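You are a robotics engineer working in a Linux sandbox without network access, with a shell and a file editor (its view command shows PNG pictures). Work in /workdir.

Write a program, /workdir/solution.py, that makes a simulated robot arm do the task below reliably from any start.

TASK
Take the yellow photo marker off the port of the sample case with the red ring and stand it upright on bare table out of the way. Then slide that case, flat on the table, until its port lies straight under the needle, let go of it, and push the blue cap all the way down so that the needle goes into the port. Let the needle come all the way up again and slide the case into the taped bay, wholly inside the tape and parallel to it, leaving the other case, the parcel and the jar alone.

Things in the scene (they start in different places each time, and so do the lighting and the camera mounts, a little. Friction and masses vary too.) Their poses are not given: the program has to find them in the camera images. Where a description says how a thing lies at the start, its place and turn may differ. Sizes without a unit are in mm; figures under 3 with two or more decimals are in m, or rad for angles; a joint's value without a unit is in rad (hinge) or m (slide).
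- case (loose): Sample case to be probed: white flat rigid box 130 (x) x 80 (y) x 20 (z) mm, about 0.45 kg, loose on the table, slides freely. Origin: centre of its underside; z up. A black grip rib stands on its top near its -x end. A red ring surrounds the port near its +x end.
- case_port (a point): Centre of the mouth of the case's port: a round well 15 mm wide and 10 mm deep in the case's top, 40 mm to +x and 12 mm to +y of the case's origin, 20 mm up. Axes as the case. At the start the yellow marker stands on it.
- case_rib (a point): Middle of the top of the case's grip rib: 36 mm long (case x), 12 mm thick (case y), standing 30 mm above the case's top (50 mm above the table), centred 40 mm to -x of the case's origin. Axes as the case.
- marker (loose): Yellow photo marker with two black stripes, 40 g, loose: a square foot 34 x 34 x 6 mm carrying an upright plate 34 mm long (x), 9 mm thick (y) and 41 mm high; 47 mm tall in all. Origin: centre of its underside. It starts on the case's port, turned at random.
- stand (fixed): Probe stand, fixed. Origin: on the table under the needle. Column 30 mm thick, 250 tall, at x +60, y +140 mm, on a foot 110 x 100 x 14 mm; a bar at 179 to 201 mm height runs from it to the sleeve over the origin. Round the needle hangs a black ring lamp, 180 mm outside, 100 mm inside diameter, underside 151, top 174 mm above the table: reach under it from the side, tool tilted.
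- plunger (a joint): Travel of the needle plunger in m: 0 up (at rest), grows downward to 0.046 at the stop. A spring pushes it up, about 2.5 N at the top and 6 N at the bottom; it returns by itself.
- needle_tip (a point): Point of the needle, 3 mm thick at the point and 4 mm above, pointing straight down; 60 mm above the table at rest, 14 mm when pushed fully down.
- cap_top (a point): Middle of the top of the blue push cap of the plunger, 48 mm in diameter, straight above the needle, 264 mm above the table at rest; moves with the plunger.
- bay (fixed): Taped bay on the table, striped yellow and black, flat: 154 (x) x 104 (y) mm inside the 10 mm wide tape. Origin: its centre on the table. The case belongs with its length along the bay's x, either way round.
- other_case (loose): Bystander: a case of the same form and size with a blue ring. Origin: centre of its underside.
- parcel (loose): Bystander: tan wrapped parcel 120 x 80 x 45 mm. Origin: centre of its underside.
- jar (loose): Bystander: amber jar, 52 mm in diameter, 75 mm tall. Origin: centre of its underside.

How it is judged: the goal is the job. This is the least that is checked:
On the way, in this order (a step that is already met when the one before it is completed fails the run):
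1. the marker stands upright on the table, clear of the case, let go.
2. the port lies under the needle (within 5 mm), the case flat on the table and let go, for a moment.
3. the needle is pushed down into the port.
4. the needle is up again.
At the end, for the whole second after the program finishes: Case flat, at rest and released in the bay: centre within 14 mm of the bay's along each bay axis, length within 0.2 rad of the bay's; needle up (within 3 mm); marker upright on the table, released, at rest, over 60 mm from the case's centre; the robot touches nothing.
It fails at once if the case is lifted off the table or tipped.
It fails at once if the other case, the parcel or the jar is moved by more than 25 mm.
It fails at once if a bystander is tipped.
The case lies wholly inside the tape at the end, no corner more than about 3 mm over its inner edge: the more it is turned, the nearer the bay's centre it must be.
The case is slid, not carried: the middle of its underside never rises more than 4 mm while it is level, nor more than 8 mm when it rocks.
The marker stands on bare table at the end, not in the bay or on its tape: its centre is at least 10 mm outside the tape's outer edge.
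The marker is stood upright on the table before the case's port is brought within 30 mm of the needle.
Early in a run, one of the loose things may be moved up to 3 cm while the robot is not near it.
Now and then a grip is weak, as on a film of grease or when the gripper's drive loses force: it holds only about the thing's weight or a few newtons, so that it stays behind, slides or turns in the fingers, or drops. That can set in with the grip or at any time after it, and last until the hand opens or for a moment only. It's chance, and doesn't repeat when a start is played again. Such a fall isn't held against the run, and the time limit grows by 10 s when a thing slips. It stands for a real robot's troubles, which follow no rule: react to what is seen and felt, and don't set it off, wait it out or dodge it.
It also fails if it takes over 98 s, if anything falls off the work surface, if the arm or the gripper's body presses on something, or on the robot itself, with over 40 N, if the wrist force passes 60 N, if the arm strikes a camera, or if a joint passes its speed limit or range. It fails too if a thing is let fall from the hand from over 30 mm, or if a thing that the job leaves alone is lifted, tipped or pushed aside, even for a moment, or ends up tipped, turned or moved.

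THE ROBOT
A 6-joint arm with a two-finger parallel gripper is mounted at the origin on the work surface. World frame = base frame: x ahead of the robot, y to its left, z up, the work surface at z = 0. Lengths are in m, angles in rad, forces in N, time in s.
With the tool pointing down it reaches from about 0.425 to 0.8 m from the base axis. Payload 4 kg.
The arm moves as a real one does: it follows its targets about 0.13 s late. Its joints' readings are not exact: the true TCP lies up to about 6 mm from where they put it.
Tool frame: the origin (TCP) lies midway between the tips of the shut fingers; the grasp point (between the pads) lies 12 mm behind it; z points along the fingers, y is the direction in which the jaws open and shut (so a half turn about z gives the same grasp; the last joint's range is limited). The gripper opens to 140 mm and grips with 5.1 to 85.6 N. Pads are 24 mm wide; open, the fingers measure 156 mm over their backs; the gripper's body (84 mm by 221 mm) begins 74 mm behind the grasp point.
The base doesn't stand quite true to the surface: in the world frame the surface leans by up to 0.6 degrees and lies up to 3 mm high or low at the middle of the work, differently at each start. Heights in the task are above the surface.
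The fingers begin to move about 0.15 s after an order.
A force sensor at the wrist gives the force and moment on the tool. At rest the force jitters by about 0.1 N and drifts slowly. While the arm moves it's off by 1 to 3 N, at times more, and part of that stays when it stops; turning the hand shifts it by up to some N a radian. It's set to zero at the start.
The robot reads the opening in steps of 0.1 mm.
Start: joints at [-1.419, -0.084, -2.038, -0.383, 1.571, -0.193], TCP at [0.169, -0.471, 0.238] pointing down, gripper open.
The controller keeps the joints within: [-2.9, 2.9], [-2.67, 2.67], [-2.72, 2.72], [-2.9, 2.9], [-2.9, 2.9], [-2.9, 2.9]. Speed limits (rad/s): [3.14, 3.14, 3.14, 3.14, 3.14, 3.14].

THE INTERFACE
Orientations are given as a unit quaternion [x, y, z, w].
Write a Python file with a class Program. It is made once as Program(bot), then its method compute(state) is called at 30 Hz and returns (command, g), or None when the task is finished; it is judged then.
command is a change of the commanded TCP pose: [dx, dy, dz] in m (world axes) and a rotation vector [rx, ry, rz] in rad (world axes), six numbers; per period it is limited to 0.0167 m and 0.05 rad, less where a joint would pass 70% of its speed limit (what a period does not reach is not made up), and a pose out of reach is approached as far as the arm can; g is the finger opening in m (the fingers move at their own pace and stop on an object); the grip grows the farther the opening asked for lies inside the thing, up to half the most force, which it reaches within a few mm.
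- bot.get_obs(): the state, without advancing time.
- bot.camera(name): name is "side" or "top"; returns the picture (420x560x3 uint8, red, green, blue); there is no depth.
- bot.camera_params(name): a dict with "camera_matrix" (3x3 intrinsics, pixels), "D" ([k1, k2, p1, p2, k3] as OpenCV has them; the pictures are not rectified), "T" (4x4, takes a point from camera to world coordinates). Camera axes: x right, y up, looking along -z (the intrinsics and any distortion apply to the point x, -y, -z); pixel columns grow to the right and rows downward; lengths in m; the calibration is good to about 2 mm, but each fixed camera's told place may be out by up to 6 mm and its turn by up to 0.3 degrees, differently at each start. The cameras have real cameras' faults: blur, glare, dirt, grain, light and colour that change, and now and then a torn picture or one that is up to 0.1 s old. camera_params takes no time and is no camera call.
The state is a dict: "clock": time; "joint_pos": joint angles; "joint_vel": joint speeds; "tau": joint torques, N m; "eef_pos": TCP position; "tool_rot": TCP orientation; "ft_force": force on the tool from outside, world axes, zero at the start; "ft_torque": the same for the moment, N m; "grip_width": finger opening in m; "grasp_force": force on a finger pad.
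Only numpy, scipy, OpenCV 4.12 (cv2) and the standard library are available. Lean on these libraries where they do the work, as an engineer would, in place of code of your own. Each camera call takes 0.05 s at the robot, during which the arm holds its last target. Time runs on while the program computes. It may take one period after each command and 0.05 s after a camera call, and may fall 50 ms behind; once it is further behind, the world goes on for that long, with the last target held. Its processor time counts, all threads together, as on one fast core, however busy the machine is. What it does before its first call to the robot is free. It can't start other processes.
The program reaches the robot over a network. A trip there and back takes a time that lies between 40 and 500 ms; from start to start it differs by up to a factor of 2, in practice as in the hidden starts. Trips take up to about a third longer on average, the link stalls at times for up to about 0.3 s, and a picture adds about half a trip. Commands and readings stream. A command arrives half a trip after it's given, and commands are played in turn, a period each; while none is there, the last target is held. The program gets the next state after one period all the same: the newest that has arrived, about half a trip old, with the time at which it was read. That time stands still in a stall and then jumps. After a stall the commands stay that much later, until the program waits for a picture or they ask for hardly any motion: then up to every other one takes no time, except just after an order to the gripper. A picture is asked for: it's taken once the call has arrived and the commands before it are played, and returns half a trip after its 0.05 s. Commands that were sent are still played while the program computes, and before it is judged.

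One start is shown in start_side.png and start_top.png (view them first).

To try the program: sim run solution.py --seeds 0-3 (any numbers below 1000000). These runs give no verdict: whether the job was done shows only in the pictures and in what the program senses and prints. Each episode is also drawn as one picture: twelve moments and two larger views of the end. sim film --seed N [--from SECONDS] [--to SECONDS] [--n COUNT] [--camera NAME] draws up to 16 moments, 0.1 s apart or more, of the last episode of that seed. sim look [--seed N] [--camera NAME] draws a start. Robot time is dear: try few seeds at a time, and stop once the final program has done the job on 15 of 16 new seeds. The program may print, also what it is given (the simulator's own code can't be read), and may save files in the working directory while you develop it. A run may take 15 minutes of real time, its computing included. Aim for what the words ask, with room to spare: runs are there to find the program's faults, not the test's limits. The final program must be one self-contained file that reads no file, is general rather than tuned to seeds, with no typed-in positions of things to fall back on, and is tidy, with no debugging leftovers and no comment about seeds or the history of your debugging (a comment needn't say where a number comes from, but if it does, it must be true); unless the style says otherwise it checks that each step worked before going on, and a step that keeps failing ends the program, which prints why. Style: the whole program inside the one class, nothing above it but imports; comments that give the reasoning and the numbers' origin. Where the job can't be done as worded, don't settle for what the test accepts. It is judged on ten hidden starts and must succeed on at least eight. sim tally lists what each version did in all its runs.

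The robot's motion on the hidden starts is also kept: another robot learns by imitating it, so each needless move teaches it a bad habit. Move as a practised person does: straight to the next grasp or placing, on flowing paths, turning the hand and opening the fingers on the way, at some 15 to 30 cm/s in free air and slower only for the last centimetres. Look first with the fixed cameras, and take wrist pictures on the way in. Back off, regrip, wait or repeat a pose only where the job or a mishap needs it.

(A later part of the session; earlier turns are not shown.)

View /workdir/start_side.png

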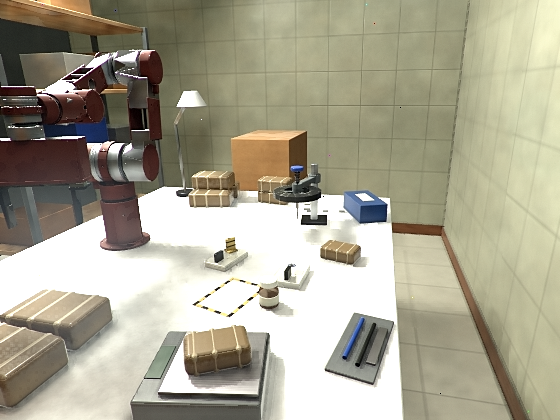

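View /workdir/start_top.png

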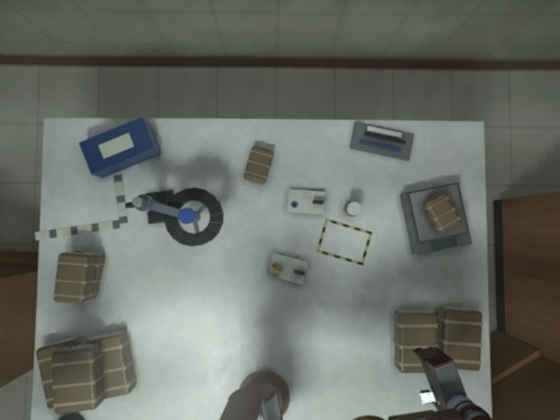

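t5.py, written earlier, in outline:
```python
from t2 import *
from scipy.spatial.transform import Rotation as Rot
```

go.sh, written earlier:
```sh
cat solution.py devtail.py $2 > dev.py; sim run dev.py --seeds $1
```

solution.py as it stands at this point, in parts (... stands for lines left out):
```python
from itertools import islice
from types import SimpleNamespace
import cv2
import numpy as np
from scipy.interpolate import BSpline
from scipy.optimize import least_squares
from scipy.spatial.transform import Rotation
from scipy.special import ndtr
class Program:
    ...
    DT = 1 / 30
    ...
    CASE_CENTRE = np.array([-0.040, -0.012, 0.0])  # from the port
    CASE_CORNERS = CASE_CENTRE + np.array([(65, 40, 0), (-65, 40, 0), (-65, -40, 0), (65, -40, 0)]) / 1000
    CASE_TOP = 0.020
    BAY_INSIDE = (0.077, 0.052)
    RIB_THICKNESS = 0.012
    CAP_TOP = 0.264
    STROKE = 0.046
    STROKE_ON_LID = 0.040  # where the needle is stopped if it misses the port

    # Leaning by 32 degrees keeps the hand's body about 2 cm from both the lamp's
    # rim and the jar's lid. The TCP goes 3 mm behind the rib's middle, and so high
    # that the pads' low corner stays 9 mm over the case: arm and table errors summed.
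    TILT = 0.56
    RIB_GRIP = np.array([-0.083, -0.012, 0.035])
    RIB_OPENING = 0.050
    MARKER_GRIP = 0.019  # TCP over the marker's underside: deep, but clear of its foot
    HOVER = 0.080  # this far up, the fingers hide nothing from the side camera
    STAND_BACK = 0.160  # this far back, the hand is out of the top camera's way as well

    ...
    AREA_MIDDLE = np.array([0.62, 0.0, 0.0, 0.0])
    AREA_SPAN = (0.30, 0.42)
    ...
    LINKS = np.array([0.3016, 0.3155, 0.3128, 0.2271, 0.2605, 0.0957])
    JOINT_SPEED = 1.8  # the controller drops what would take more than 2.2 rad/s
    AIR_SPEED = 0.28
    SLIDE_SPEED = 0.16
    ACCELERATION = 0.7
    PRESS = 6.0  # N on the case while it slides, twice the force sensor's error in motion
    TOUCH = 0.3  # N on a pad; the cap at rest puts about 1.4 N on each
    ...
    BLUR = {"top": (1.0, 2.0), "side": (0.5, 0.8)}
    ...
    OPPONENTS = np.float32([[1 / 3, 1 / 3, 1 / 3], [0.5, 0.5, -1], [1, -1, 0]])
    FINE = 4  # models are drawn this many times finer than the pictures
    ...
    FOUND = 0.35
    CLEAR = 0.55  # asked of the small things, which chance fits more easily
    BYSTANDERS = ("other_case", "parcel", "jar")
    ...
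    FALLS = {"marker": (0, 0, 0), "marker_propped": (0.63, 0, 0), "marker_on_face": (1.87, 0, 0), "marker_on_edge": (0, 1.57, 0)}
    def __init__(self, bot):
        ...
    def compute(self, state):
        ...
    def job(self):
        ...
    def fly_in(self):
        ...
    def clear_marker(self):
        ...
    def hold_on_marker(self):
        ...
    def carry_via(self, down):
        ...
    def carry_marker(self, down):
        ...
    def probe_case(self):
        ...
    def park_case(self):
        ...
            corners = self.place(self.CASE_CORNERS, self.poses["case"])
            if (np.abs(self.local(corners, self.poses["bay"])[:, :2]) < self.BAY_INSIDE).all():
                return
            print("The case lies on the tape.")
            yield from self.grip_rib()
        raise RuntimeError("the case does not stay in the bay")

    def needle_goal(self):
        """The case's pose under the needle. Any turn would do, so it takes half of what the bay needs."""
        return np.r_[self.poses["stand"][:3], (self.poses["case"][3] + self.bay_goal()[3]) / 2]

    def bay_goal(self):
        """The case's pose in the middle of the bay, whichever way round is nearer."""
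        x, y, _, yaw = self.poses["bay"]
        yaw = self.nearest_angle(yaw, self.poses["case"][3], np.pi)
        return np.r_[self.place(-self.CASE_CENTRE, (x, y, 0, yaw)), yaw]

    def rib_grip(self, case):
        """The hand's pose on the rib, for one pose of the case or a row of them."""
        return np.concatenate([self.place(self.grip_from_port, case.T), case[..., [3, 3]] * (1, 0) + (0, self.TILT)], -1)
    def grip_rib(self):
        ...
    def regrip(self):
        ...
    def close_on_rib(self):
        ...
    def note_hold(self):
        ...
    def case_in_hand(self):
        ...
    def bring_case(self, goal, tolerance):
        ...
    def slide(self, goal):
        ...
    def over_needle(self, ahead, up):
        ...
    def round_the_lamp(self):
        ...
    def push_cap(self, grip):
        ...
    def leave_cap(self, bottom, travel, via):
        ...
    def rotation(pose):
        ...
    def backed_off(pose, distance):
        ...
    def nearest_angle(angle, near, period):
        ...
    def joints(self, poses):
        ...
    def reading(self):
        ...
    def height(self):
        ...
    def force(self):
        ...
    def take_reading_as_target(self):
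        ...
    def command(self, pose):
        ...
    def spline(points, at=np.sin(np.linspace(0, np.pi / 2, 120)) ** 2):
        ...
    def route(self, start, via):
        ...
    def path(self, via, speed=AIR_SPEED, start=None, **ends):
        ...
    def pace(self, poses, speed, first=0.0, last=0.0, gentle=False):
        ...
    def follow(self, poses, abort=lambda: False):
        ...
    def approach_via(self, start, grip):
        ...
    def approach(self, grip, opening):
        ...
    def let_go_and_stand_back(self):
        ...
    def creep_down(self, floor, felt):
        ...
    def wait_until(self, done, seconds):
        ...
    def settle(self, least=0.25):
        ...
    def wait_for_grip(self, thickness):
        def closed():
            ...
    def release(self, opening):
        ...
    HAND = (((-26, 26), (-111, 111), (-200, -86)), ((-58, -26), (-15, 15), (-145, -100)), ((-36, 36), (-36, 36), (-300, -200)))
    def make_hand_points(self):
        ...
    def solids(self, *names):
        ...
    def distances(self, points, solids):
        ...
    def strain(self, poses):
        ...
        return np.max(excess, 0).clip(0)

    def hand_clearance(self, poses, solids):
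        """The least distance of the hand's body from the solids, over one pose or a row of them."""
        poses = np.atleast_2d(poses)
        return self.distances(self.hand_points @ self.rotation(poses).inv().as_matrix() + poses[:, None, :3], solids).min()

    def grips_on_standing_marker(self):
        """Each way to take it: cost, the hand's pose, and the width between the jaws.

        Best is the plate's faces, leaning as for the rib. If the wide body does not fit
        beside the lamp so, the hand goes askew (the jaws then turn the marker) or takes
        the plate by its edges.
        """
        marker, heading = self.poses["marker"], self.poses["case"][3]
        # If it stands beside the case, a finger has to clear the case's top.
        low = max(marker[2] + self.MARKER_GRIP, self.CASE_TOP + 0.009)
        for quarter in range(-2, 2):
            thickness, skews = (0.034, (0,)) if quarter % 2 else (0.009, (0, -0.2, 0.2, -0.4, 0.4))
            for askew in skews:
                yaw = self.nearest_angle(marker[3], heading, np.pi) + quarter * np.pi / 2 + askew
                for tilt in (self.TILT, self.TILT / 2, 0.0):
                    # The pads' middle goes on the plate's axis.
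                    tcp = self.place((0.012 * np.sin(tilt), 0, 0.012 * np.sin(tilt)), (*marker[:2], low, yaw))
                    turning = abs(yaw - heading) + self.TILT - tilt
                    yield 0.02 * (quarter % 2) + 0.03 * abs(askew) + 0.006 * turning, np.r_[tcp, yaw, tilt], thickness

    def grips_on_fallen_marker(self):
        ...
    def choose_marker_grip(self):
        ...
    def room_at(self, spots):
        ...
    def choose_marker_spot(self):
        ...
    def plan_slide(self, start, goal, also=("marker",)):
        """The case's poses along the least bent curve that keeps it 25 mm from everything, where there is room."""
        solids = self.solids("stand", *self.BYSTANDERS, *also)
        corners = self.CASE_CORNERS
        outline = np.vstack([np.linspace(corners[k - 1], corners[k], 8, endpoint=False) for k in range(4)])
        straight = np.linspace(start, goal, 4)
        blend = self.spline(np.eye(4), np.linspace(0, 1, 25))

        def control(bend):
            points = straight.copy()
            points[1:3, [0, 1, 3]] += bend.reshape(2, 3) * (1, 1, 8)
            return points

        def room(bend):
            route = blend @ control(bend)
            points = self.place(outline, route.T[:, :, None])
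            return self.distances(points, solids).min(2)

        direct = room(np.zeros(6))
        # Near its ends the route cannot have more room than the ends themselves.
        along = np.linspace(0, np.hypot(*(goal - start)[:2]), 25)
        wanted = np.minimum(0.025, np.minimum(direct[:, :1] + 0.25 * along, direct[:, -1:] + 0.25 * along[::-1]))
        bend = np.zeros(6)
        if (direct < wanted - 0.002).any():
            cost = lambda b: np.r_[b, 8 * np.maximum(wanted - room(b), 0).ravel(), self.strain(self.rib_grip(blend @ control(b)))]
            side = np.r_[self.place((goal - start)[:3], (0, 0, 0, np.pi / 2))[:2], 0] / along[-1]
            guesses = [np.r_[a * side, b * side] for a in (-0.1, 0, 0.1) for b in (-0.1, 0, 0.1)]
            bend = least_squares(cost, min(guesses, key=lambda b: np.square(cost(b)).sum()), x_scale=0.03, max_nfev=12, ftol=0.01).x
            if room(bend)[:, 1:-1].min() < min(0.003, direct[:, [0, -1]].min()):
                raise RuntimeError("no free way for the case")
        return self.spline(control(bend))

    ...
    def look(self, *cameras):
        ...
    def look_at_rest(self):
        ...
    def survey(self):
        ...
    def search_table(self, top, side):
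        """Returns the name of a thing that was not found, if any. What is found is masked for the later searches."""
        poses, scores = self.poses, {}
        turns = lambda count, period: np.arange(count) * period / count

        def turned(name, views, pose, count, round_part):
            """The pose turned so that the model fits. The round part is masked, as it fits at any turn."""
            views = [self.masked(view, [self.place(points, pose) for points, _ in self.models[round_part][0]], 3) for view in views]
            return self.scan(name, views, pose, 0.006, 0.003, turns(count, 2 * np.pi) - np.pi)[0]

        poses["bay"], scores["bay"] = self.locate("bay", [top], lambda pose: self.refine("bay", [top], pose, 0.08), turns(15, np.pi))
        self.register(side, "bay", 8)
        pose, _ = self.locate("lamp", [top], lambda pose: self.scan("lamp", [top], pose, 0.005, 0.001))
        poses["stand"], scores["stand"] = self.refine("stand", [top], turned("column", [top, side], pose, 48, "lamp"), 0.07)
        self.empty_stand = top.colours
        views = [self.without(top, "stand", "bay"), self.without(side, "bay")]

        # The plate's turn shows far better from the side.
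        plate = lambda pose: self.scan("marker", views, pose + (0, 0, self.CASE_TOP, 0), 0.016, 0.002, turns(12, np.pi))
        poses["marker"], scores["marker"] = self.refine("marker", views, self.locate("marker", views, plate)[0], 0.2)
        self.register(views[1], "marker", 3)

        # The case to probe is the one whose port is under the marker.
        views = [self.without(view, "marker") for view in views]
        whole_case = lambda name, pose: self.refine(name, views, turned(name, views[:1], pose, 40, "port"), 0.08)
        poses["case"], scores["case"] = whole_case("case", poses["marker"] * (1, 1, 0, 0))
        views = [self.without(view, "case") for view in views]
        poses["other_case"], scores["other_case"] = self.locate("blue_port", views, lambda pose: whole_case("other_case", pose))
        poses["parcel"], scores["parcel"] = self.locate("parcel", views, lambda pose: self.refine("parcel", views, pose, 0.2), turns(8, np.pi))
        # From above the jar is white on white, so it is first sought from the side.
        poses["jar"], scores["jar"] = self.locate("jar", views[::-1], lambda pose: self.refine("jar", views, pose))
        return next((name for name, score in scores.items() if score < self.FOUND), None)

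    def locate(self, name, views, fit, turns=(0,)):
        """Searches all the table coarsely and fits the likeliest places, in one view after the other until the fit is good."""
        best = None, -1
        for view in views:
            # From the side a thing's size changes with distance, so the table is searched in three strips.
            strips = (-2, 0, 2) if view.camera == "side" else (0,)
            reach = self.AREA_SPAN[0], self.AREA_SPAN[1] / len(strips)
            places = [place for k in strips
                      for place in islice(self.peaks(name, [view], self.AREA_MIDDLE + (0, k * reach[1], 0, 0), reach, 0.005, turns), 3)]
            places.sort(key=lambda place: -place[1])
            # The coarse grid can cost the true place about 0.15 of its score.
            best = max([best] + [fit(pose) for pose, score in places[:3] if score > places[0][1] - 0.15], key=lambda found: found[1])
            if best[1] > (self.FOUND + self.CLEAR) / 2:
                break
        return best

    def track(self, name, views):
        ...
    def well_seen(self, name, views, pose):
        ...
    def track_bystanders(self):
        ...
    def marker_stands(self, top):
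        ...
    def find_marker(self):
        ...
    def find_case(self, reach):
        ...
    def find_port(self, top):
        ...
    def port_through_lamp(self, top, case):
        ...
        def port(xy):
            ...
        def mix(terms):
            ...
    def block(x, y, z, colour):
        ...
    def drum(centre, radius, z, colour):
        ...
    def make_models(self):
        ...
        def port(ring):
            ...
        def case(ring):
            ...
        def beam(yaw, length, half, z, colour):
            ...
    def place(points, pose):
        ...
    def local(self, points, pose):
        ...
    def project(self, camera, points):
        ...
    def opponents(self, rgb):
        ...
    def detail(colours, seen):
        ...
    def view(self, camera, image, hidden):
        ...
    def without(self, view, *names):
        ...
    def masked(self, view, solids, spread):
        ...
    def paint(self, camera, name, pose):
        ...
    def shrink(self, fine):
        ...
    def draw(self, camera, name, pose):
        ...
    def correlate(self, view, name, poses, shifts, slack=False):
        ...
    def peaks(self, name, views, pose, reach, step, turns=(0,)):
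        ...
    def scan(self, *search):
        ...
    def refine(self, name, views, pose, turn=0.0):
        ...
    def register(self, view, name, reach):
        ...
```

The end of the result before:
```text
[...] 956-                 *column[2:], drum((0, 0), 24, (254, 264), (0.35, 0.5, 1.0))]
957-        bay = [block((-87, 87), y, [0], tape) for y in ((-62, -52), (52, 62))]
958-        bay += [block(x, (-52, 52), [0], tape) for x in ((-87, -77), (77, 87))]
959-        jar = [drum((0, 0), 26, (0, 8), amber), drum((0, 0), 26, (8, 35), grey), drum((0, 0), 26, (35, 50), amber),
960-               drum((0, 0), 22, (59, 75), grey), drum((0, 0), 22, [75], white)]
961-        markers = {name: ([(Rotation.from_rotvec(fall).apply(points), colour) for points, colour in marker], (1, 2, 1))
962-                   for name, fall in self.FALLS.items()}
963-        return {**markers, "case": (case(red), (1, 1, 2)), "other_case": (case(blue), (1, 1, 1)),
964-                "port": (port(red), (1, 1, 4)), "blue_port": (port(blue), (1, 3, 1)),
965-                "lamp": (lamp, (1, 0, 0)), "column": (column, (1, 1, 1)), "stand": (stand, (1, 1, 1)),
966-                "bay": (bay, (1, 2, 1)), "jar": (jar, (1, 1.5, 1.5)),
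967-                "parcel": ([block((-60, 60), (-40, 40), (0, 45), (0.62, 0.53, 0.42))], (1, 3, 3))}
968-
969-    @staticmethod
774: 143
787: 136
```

```bash
cd /workdir && cat > t17.py <<'EOF'
from t5 import *
np.set_printoptions(precision=3);O=[]
for n in(62,60,49):
    d,P=D[n],res[n];V=Program(Bot(d));V.state=d['st'];V.poses={k:v.copy() for k,v in P.items()};V.take_reading_as_target()
    g,th=V.choose_marker_grip();V.target=g;e=V.choose_marker_spot();V.poses['marker']=np.r_[e[:2],0,e[3]];print(n,g,e,th)
    c=P['case'];N=V.needle_goal();b=V.bay_goal();im=cv2.resize(d['top'][0][130:290,150:400,::-1],None,fx=2.4,fy=2.4,interpolation=cv2.INTER_CUBIC)
    outline=V.CASE_CENTRE+np.array([(x,y,0) for x in np.linspace(-.065,.065,14) for y in np.linspace(-.04,.04,9)])
    for s,col in((V.plan_slide(c,N),(0,0,255)),(V.plan_slide(N,b),(255,0,0))):
        dd=V.distances(V.place(outline,s.T[:,:,None]),V.solids('stand','marker',*V.BYSTANDERS)).min(2);print(dd.min(1),dd.min(0)[::10])
        for p in list(s[::12])+[s[-1]]: cv2.polylines(im,[((V.project('top',V.place(V.CASE_CORNERS,p))-(150,130))*2.4).astype(np.int32)],True,col)
    O.append(im)
cv2.imwrite('pics/z1.png',np.hstack(O))
EOF
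python3 t17.py
```

View /workdir/pics/z1.png

```text
62 [0.538 0.071 0.045 1.498 0.56 ] [0.442 0.023 0.025 1.498 0.56 ] 0.009
[0.15  0.176 0.092 0.065 0.045 0.179 0.272 0.004 0.33 ] [0.045 0.047 0.053 0.061 0.072 0.068 0.055 0.041 0.029 0.018 0.01  0.005]
[0.15  0.176 0.092 0.065 0.12  0.074 0.154 0.004 0.163] [0.004 0.005 0.009 0.015 0.023 0.029 0.032 0.029 0.024 0.041 0.058 0.067]
60 [0.478 0.053 0.045 0.462 0.56 ] [0.442 0.161 0.025 0.462 0.56 ] 0.009
[0.15  0.176 0.102 0.059 0.041 0.159 0.248 0.095 0.322] [0.059 0.058 0.055 0.051 0.046 0.041 0.043 0.049 0.056 0.063 0.066 0.061]
[0.15  0.176 0.102 0.059 0.072 0.053 0.145 0.038 0.141] [0.059 0.063 0.075 0.072 0.056 0.041 0.039 0.041 0.043 0.049 0.06  0.056]
49 [0.505 0.035 0.045 0.703 0.56 ] [0.403 0.001 0.025 1.767 0.56 ] 0.009
[0.15  0.176 0.085 0.059 0.041 0.097 0.173 0.14  0.27 ] [0.041 0.042 0.045 0.049 0.055 0.068 0.084 0.103 0.114 0.09  0.073 0.062]
[0.15  0.176 0.085 0.059 0.09  0.052 0.109 0.14  0.089] [0.059 0.067 0.091 0.106 0.068 0.054 0.061 0.069 0.085 0.1   0.091 0.089]
```

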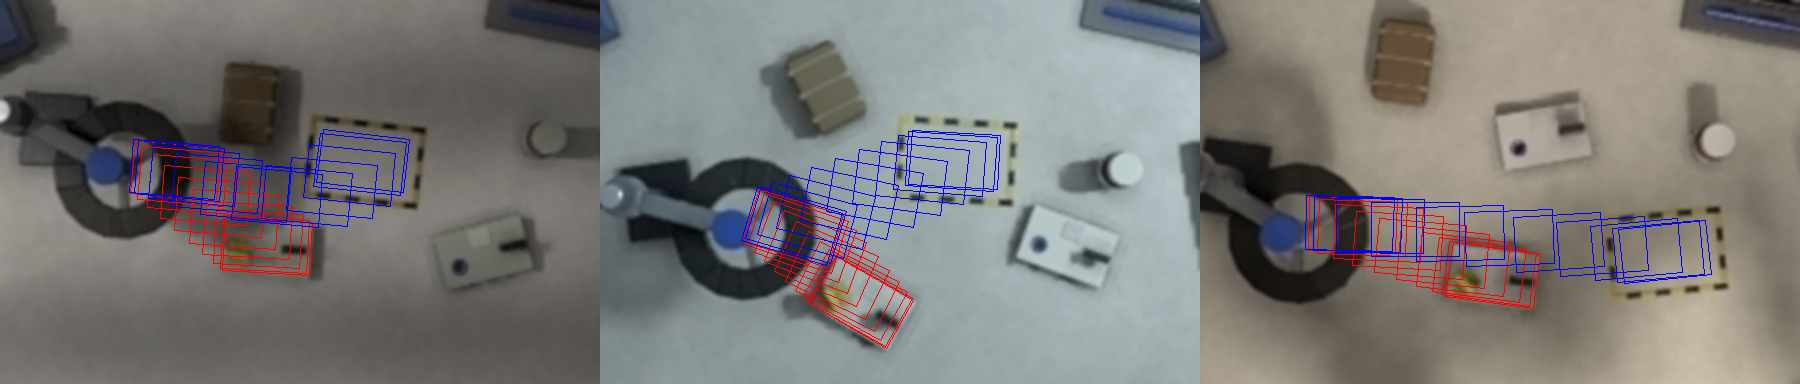

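```bash
cd /workdir && cat > ed.py <<'EOF'
s=open('solution.py').read()
def rep(a,b,n=1):
    global s
    assert s.count(a)==n,(s.count(a),a)
    s=s.replace(a,b)
a=s.index('    def needle_goal('); b=s.index('    def bay_goal(')
s=s[:a]+'''    def needle_goal(self):
        """The case's pose under the needle. Any turn would do: half of what the bay needs, or the nearest with 3 cm of room."""
        turns = np.linspace(-0.6, 0.6, 25)
        goals = np.array([(*self.poses["stand"][:3], (self.poses["case"][3] + self.bay_goal()[3]) / 2 + turn) for turn in turns])
        lack = (0.03 - self.case_room(goals, self.solids("stand", *self.BYSTANDERS)).min(0)).clip(0)
        return goals[np.argmin(np.abs(turns) + 50 * lack + 5 * self.strain(self.rib_grip(goals)))]

'''+s[b:]
rep('''        corners = self.CASE_CORNERS
        outline = np.vstack([np.linspace(corners[k - 1], corners[k], 8, endpoint=False) for k in range(4)])
''','')
rep('''            route = blend @ control(bend)
            points = self.place(outline, route.T[:, :, None])
            return self.distances(points, solids).min(2)
''','''            return self.case_room(blend @ control(bend), solids)
''')
rep('''    def grips_on_standing_marker(self):
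''','''    def case_room(self, poses, solids):
        """The distance of the case's outline from each solid (first axis) at each of a row of poses."""
        outline = np.linspace(np.roll(self.CASE_CORNERS, 1, 0), self.CASE_CORNERS, 8, endpoint=False).reshape(-1, 3)
        return self.distances(self.place(outline, poses.T[:, :, None]), solids).min(2)

    def grips_on_standing_marker(self):
''')
rep('''    # Leaning by 32 degrees keeps the hand's body about 2 cm from both the lamp's
    # rim and the jar's lid. The TCP goes 3 mm behind the rib's middle, and so high
    # that the pads' low corner stays 9 mm over the case: arm and table errors summed.
''','''    # Leaning by 32 degrees keeps the hand's body 27 mm from the lamp and 14 mm over
    # the jar's lid. The TCP goes 3 mm behind the rib's middle, and so high that the
    # pads' low corner stays 9 mm over the case: arm and table errors summed.
''')
rep('''        poses["parcel"], scores["parcel"] = self.locate("parcel", views, lambda pose: self.refine("parcel", views, pose, 0.2), turns(8, np.pi))
''','''        parcel = lambda pose: self.refine("parcel", views, pose, 0.2)
        poses["parcel"], scores["parcel"] = self.locate("parcel", views, parcel, turns(8, np.pi))
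''')
rep('''            places = [place for k in strips
                      for place in islice(self.peaks(name, [view], self.AREA_MIDDLE + (0, k * reach[1], 0, 0), reach, 0.005, turns), 3)]
''','''            places = []
            for k in strips:
                places += islice(self.peaks(name, [view], self.AREA_MIDDLE + (0, k * reach[1], 0, 0), reach, 0.005, turns), 3)
''')
rep("# The coarse grid can cost the true place about 0.15 of its score.","# On the coarse grid the true place need not come first.")
open('solution.py','w').write(s)
EOF
python3 ed.py; python3 t16.py; python3 -m pyflakes solution.py; mv runs/* old/; bash go.sh 107; bash go.sh 109; bash go.sh 216
```

```text
strain med 0.00 0.14(60) 0.14(27) 0.14(49) 0.11(65) 0.07(7) 0.03(42)
lamp/air med 147.67 34.25(22) 39.83(55) 39.90(60) 53.26(58) 53.90(65) 56.07(24)
lamp/slide med 27.62 27.62(1) 27.62(5) 27.62(63) 27.62(69) 27.62(31) 27.62(53)
hand-byst med 38.66 13.92(51) 13.92(21) 13.92(61) 14.64(29) 15.01(55) 16.27(58)
case room med 31.54 18.08(35) 20.55(67) 20.98(31) 21.94(43) 21.97(56) 22.26(75)
spot time med 0.04 0.61(10) 0.55(48) 0.49(43) 0.47(67) 0.41(52) 0.34(0)
carry med 0.10 0.13(23) 0.12(29) 0.12(53) 0.12(72) 0.12(66) 0.11(60)
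seed 107: ran (28.98 s, 0.88 s of it while the program computed)
  peaks : {'wrist_N': 30.58, 'joint_speed': 0.37}
    log 87796.pkl
      10.6 port d [-3.2 -0.8] 0.95 goal [-25.5 197.4]
      10.6 marker [ 5. -3.] 0.80
      13.0 slide True Fz 0.6..6.3 gf min 43 dz -1.2
      13.1 port d [ 3.1 -3.6] 0.80 goal [ 2.7 -3.6]
      13.8 port d [-0.1 -0.3] 0.80 goal [ 0.3 -0. ]
      18.3 travel 46.0
      25.3 slide True Fz 4.8..12.2 gf min 43 dz 1.6
      25.5 port d [0.8 3.6] 0.93 goal [2.  5.2]
      26.2 port d [-0.2  0. ] 0.94 goal [-0.3  0. ]
      27.6 case d [-1.   0.2  0.   5.9] 0.59
    Done.
1 run
seed 109: ran (29.52 s, 0.44 s of it while the program computed)
  peaks : {'wrist_N': 23.34, 'joint_speed': 0.33}
    log 76655.pkl
      11.0 port d [-0.2 -1.6] 0.90 goal [-178.9    6.9]
      11.0 marker [4. 1.] 0.86
      14.1 slide True Fz -0.7..5.2 gf min 43 dz -3.2
      14.3 port d [ 0.1 -1.6] 0.86 goal [-0.1 -1.8]
      14.9 port d [0.1 0.5] 0.86 goal [0.1 0.7]
      19.8 travel 47.5
      26.5 slide True Fz 6.9..14.9 gf min 43 dz 2.7
      26.7 port d [ 0.  -0.2] 0.88 goal [1.4 2.6]
      28.1 case d [-1.5 -1.3  0.  34.5] 0.53
    Done.
1 run
seed 216: ran (27.66 s, 0.69 s of it while the program computed)
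  peaks : {'wrist_N': 21.72, 'joint_speed': 0.39}
    log 88905.pkl
      4.9 track case False [  2.5  -5.    0.  -43.7] 0.39 vs 0.40
      10.8 port d [0.8 0. ] 0.92 goal [-117.  -140.2]
      10.8 marker [ 1. -1.] 0.89
      12.7 slide True Fz 2.2..5.9 gf min 43 dz -1.1
      12.9 port d [0.6 1.7] 0.89 goal [0.1 2. ]
      13.6 port d [-0.4  0.2] 0.89 goal [-0.1  1. ]
      18.7 travel 47.0
      24.6 slide True Fz 4.2..11.3 gf min 43 dz 0.5
      24.8 port d [ 0.  -1.6] 0.91 goal [ 0.3 -0.4]
      26.2 case d [-0.2 -0.5  0.  13.4] 0.62
    Done.
1 run
```

```bash
cd /workdir && md5sum solution.py; sim run solution.py --seeds 300-305 | grep -v -e printed: | sed "s,(forces smoothed.*limit),,"
```

```text
333e571e69f40dc54467a13e225b7c7a  solution.py
seed 300: ran (27.5 s, 0.72 s of it while the program computed)
  peaks : {'wrist_N': 30.27, 'joint_speed': 0.37}
    Done.
seed 301: ran (26.99 s, 0.6 s of it while the program computed)
  peaks : {'wrist_N': 24.33, 'joint_speed': 0.44}
    Done.
seed 302: ran (29.57 s, 0.71 s of it while the program computed)
  peaks : {'wrist_N': 23.95, 'joint_speed': 0.42}
    Done.
seed 303: ran (29.52 s, 0.7 s of it while the program computed)
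  peaks : {'wrist_N': 27.34, 'joint_speed': 0.43}
    Done.
seed 304: ran (32.6 s, 0.56 s of it while the program computed)
  peaks : {'wrist_N': 23.86, 'joint_speed': 0.42}
    Done.
seed 305: ran (30.72 s, 1.05 s of it while the program computed)
  peaks : {'wrist_N': 26.39, 'joint_speed': 0.46}
    Done.
seed 300 drawn, picture: /workdir/pics/film_140_300.png
seed 301 drawn, picture: /workdir/pics/film_140_301.png
seed 302 drawn, picture: /workdir/pics/film_140_302.png
seed 303 drawn, picture: /workdir/pics/film_140_303.png
seed 304 drawn, picture: /workdir/pics/film_140_304.png
seed 305 drawn, picture: /workdir/pics/film_140_305.png
6 run
```

```bash
cd /workdir && sim run solution.py --seeds 306-310 | grep -v -e printed: -e drawn | sed "s,(forces smoothed.*limit),,"
```

```text
seed 306: ran (34.05 s, 0.67 s of it while the program computed)
  peaks : {'wrist_N': 21.3, 'joint_speed': 0.39}
    The case is not held as it should be; taking it afresh.
    Done.
seed 307: ran (30.16 s, 0.53 s of it while the program computed)
  peaks : {'wrist_N': 24.79, 'joint_speed': 0.33}
    Done.
seed 308: ran (28.61 s, 0.82 s of it while the program computed)
  peaks : {'wrist_N': 23.18, 'joint_speed': 0.35}
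    Done.
seed 309: ran (29.22 s, 0.56 s of it while the program computed)
  peaks : {'wrist_N': 21.76, 'joint_speed': 0.33}
    Done.
seed 310: ran (27.05 s, 0.56 s of it while the program computed)
  peaks : {'wrist_N': 26.18, 'joint_speed': 0.36}
    Done.
5 run
```

```bash
cd /workdir && sim run solution.py --seeds 311-315 | grep -v -e printed: -e drawn | sed "s,(forces smoothed.*limit),,"; sim tally | tail -8; python3 - <<'EOF'
import cv2,glob,numpy as np
T=[];S=[]
for n in range(300,316):
    im=cv2.imread(sorted(glob.glob('pics/film_*_%d.png'%n))[-1])
    for O,c in((T,im[815:1015,140:440]),(S,im[835:1035,740:1040])):
        c=c.astype(np.float32);c=(c/np.percentile(c,90)*200).clip(0,255).astype(np.uint8);c=cv2.resize(c,None,fx=1.6,fy=1.6,interpolation=cv2.INTER_CUBIC);cv2.putText(c,str(n),(5,18),0,.6,(0,0,255),2);O.append(c)
for O,f in((T,'z1'),(S,'z2')): cv2.imwrite('pics/%s.png'%f,np.vstack([np.hstack(O[i:i+4]) for i in range(0,16,4)]))
EOF
ls pics/film_*_306.png
```

View /workdir/pics/z1.png

View /workdir/pics/z2.png

```text
seed 311: ran (27.75 s, 0.7 s of it while the program computed)
  peaks : {'wrist_N': 25.1, 'joint_speed': 0.4}
    Done.
seed 312: ran (27.85 s, 0.65 s of it while the program computed)
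  peaks : {'wrist_N': 26.49, 'joint_speed': 0.36}
    Done.
seed 313: ran (26.87 s, 0.48 s of it while the program computed)
  peaks : {'wrist_N': 23.71, 'joint_speed': 0.37}
    Done.
seed 314: ran (27.82 s, 0.65 s of it while the program computed)
  peaks : {'wrist_N': 23.24, 'joint_speed': 0.35}
    Done.
seed 315: ran (31.02 s, 0.82 s of it while the program computed)
  peaks : {'wrist_N': 24.26, 'joint_speed': 0.36}
    Done.
5 run
version 11, dev.py: 3 runs, on seeds 21-23; peak wrist force 26 N, highest fall 3 mm, largest shift of a thing to be left alone 0 mm
version 12, dev.py: 2 runs, on seeds 21-22; peak wrist force 29 N, highest fall 1 mm, largest shift of a thing to be left alone 0 mm
version 13, dev.py: 4 runs, on seeds 26-29; peak wrist force 25 N, highest fall 8 mm, largest shift of a thing to be left alone 0 mm
version 14, solution.py: 10 runs, on seeds 100-109; peak wrist force 31 N, highest fall 0 mm, largest shift of a thing to be left alone 0 mm
version 15, dev.py: 2 runs, on seeds 107,109; peak wrist force 28 N, highest fall 0 mm, largest shift of a thing to be left alone 0 mm
version 16, grab.py: 40 runs, on seeds 100-109,200-229; peak wrist force 0 N, highest fall 0 mm, largest shift of a thing to be left alone 0 mm
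version 17, dev.py: 3 runs, on seeds 107,109,216; peak wrist force 31 N, highest fall 0 mm, largest shift of a thing to be left alone 0 mm
version 18, solution.py as it stands: 16 runs, on seeds 300-315; peak wrist force 30 N, highest fall 0 mm, largest shift of a thing to be left alone 0 mm
pics/film_145_306.png
```

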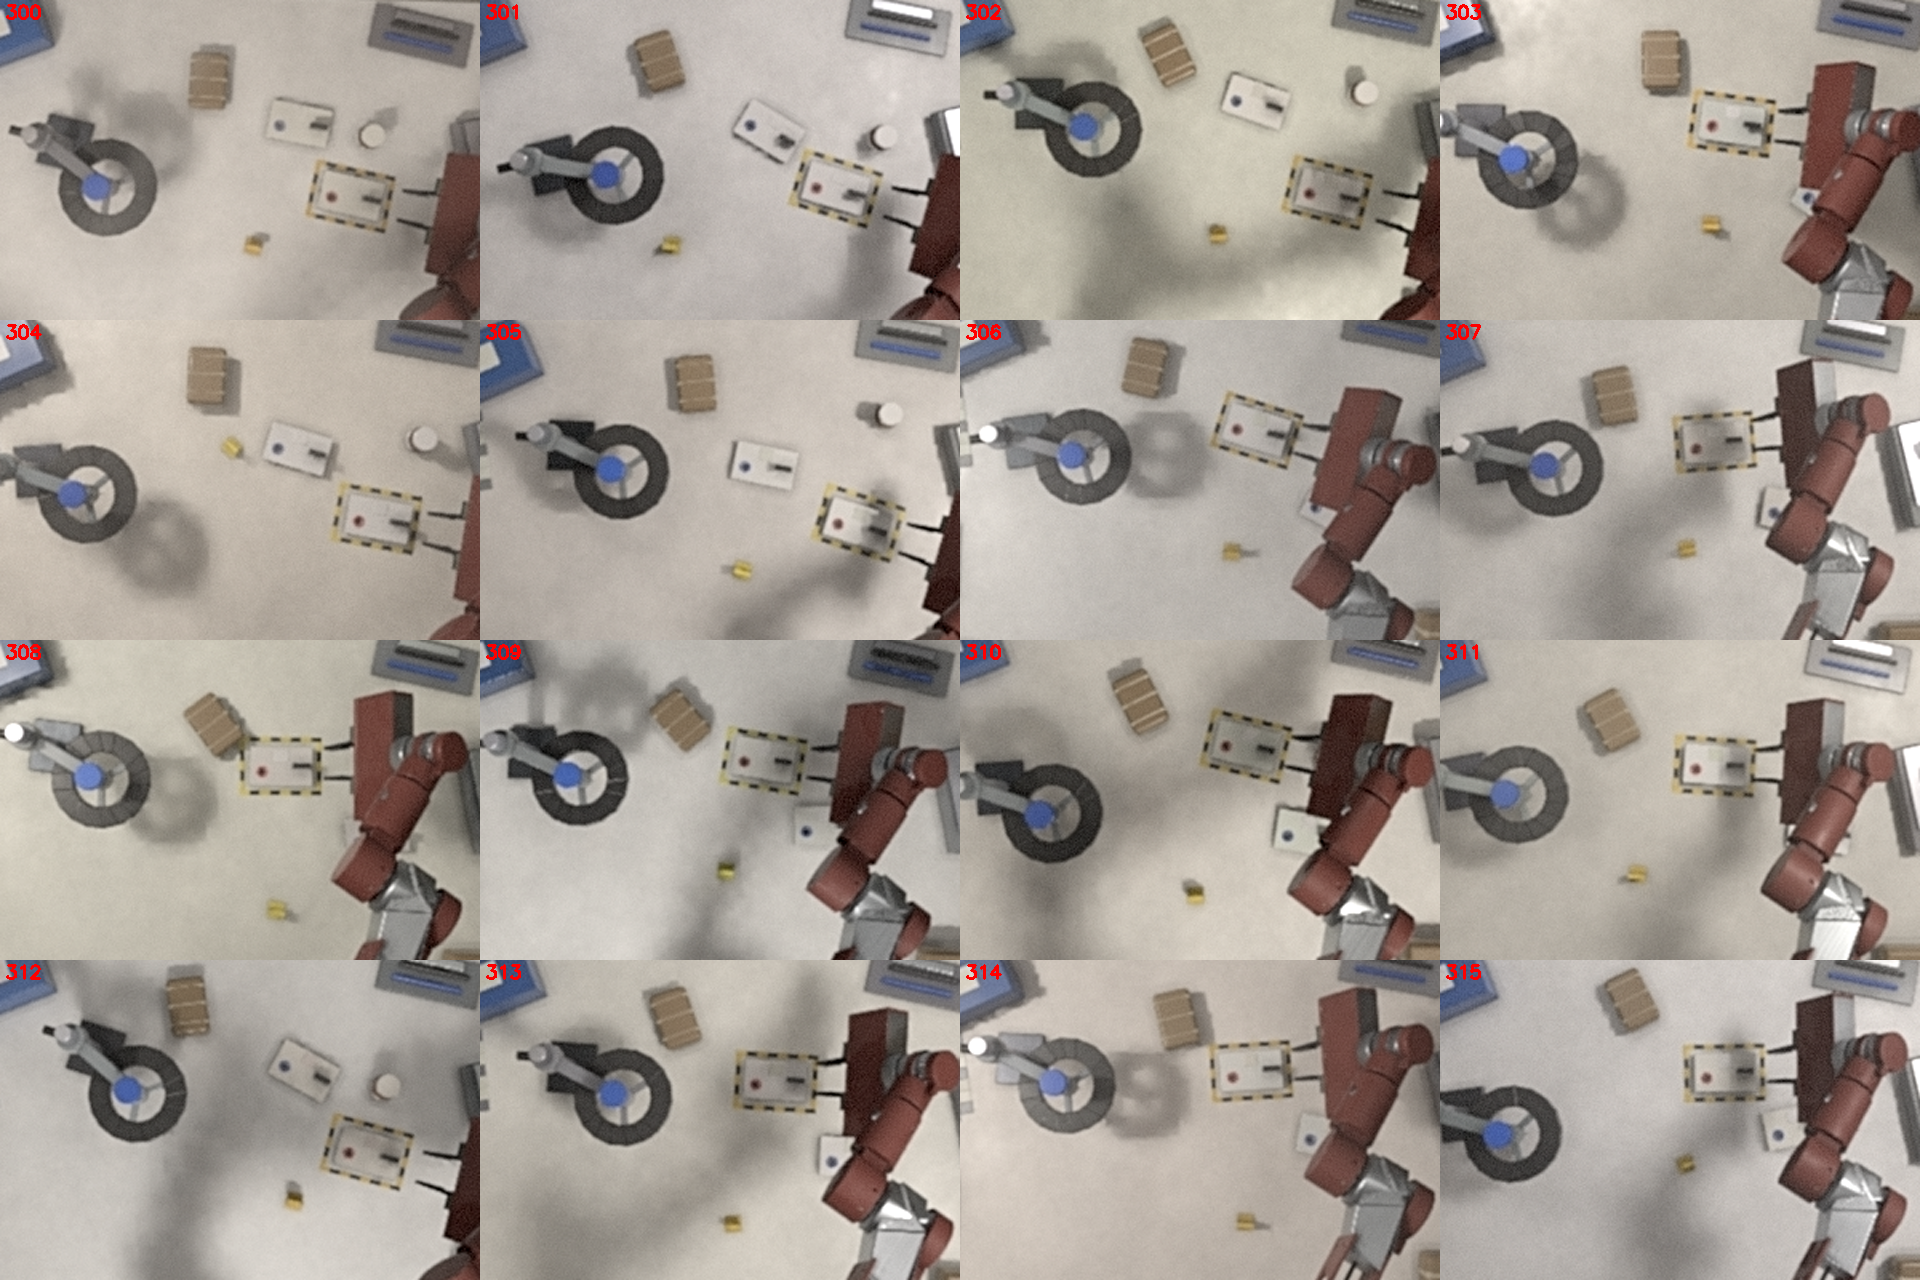

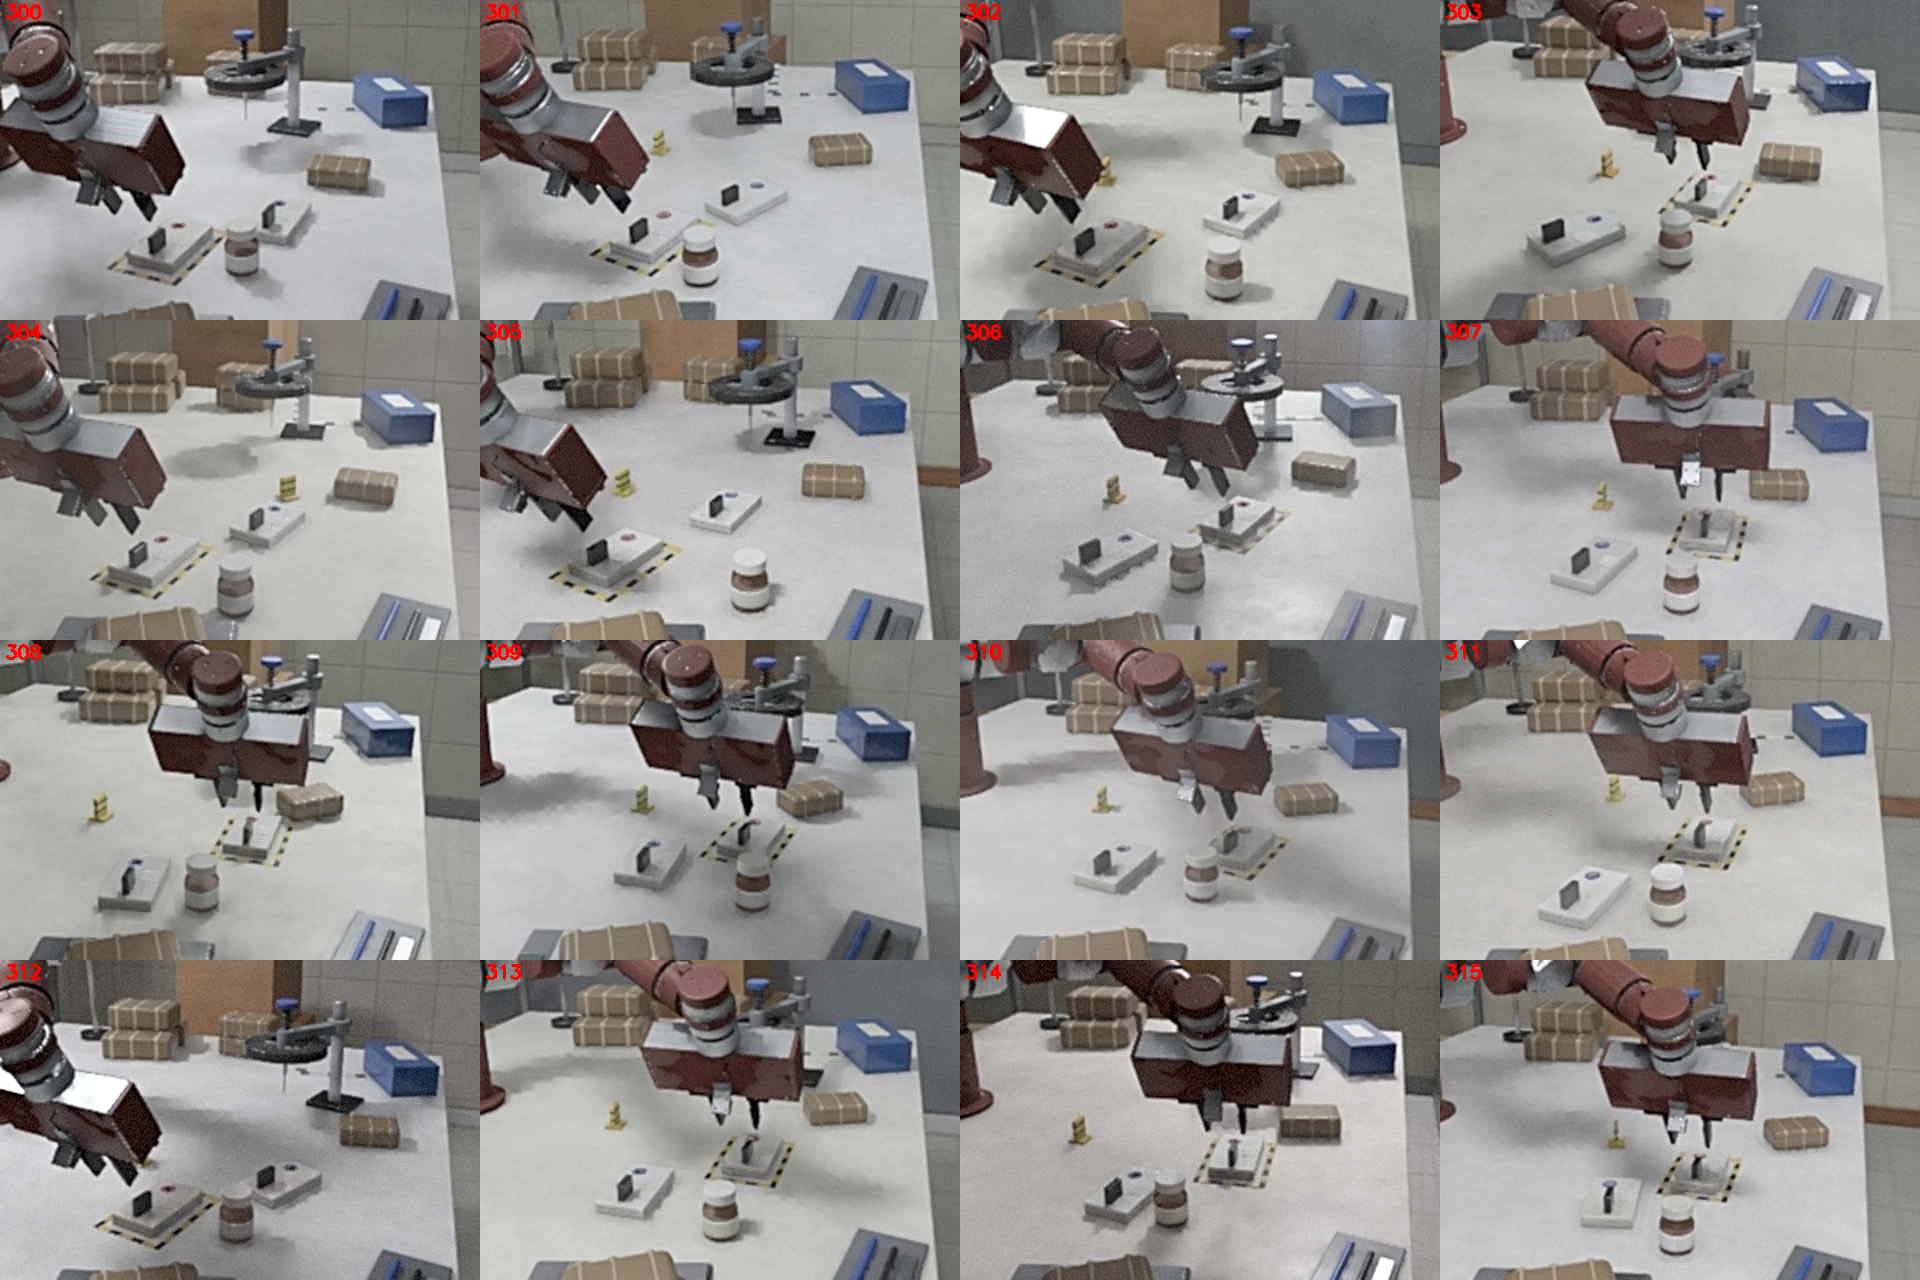

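View /workdir/pics/film_145_306.png

```bash
cd /workdir && md5sum solution.py; wc -l solution.py; grep -n -i -E "seed|debug|open\(|pickle|TODO" solution.py; head -14 solution.py
```

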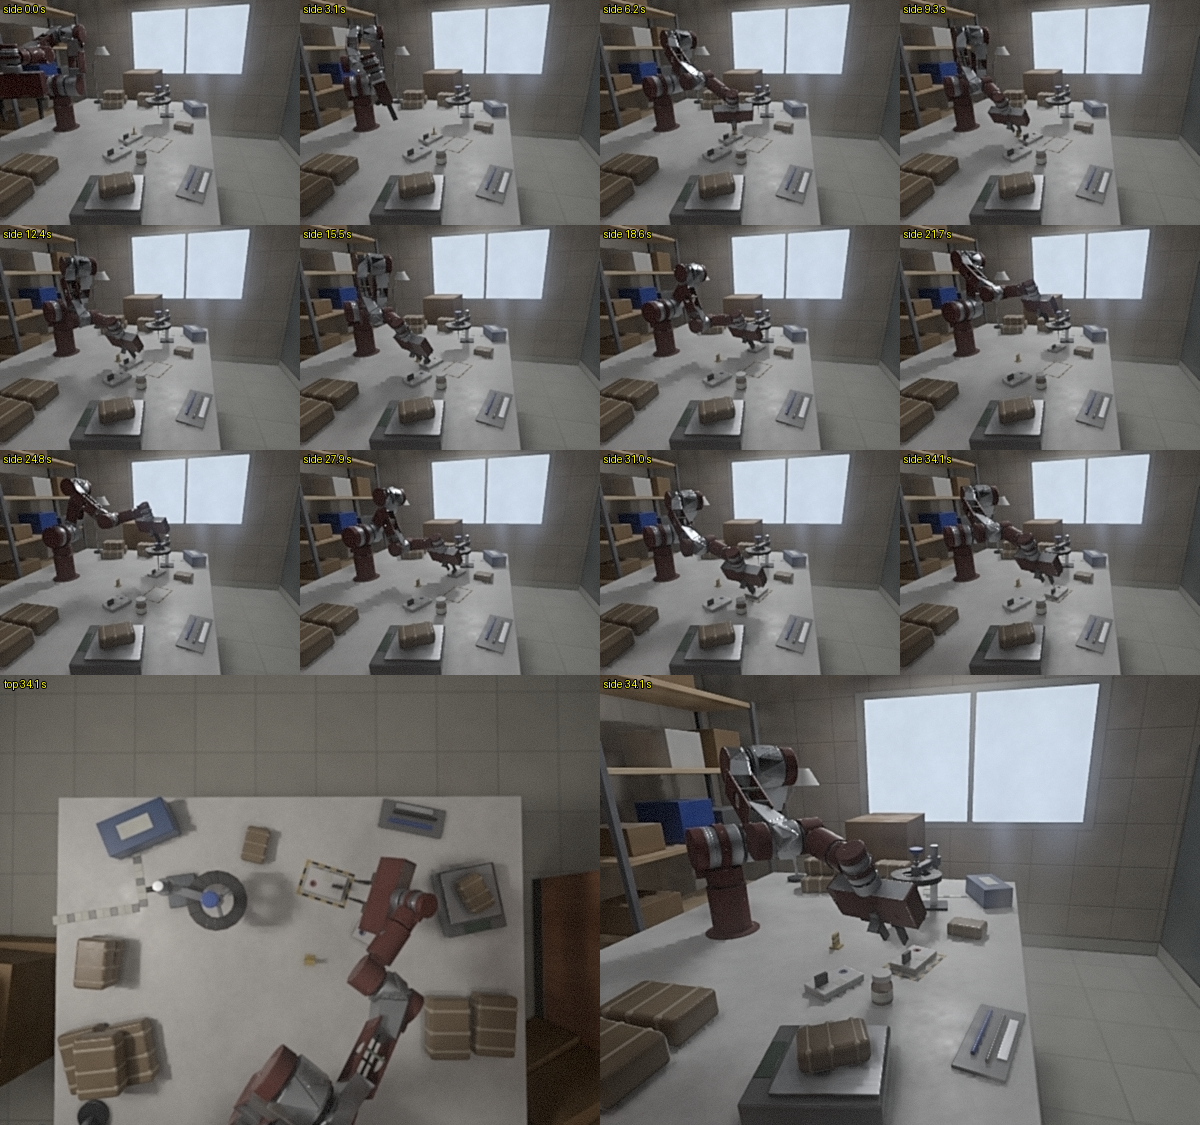

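```text
333e571e69f40dc54467a13e225b7c7a  solution.py
1108 solution.py
from itertools import islice
from types import SimpleNamespace

import cv2
import numpy as np
from scipy.interpolate import BSpline
from scipy.optimize import least_squares
from scipy.spatial.transform import Rotation
from scipy.special import ndtr


class Program:
    """Clears the marker, probes the case under the needle and parks it in the bay.
```

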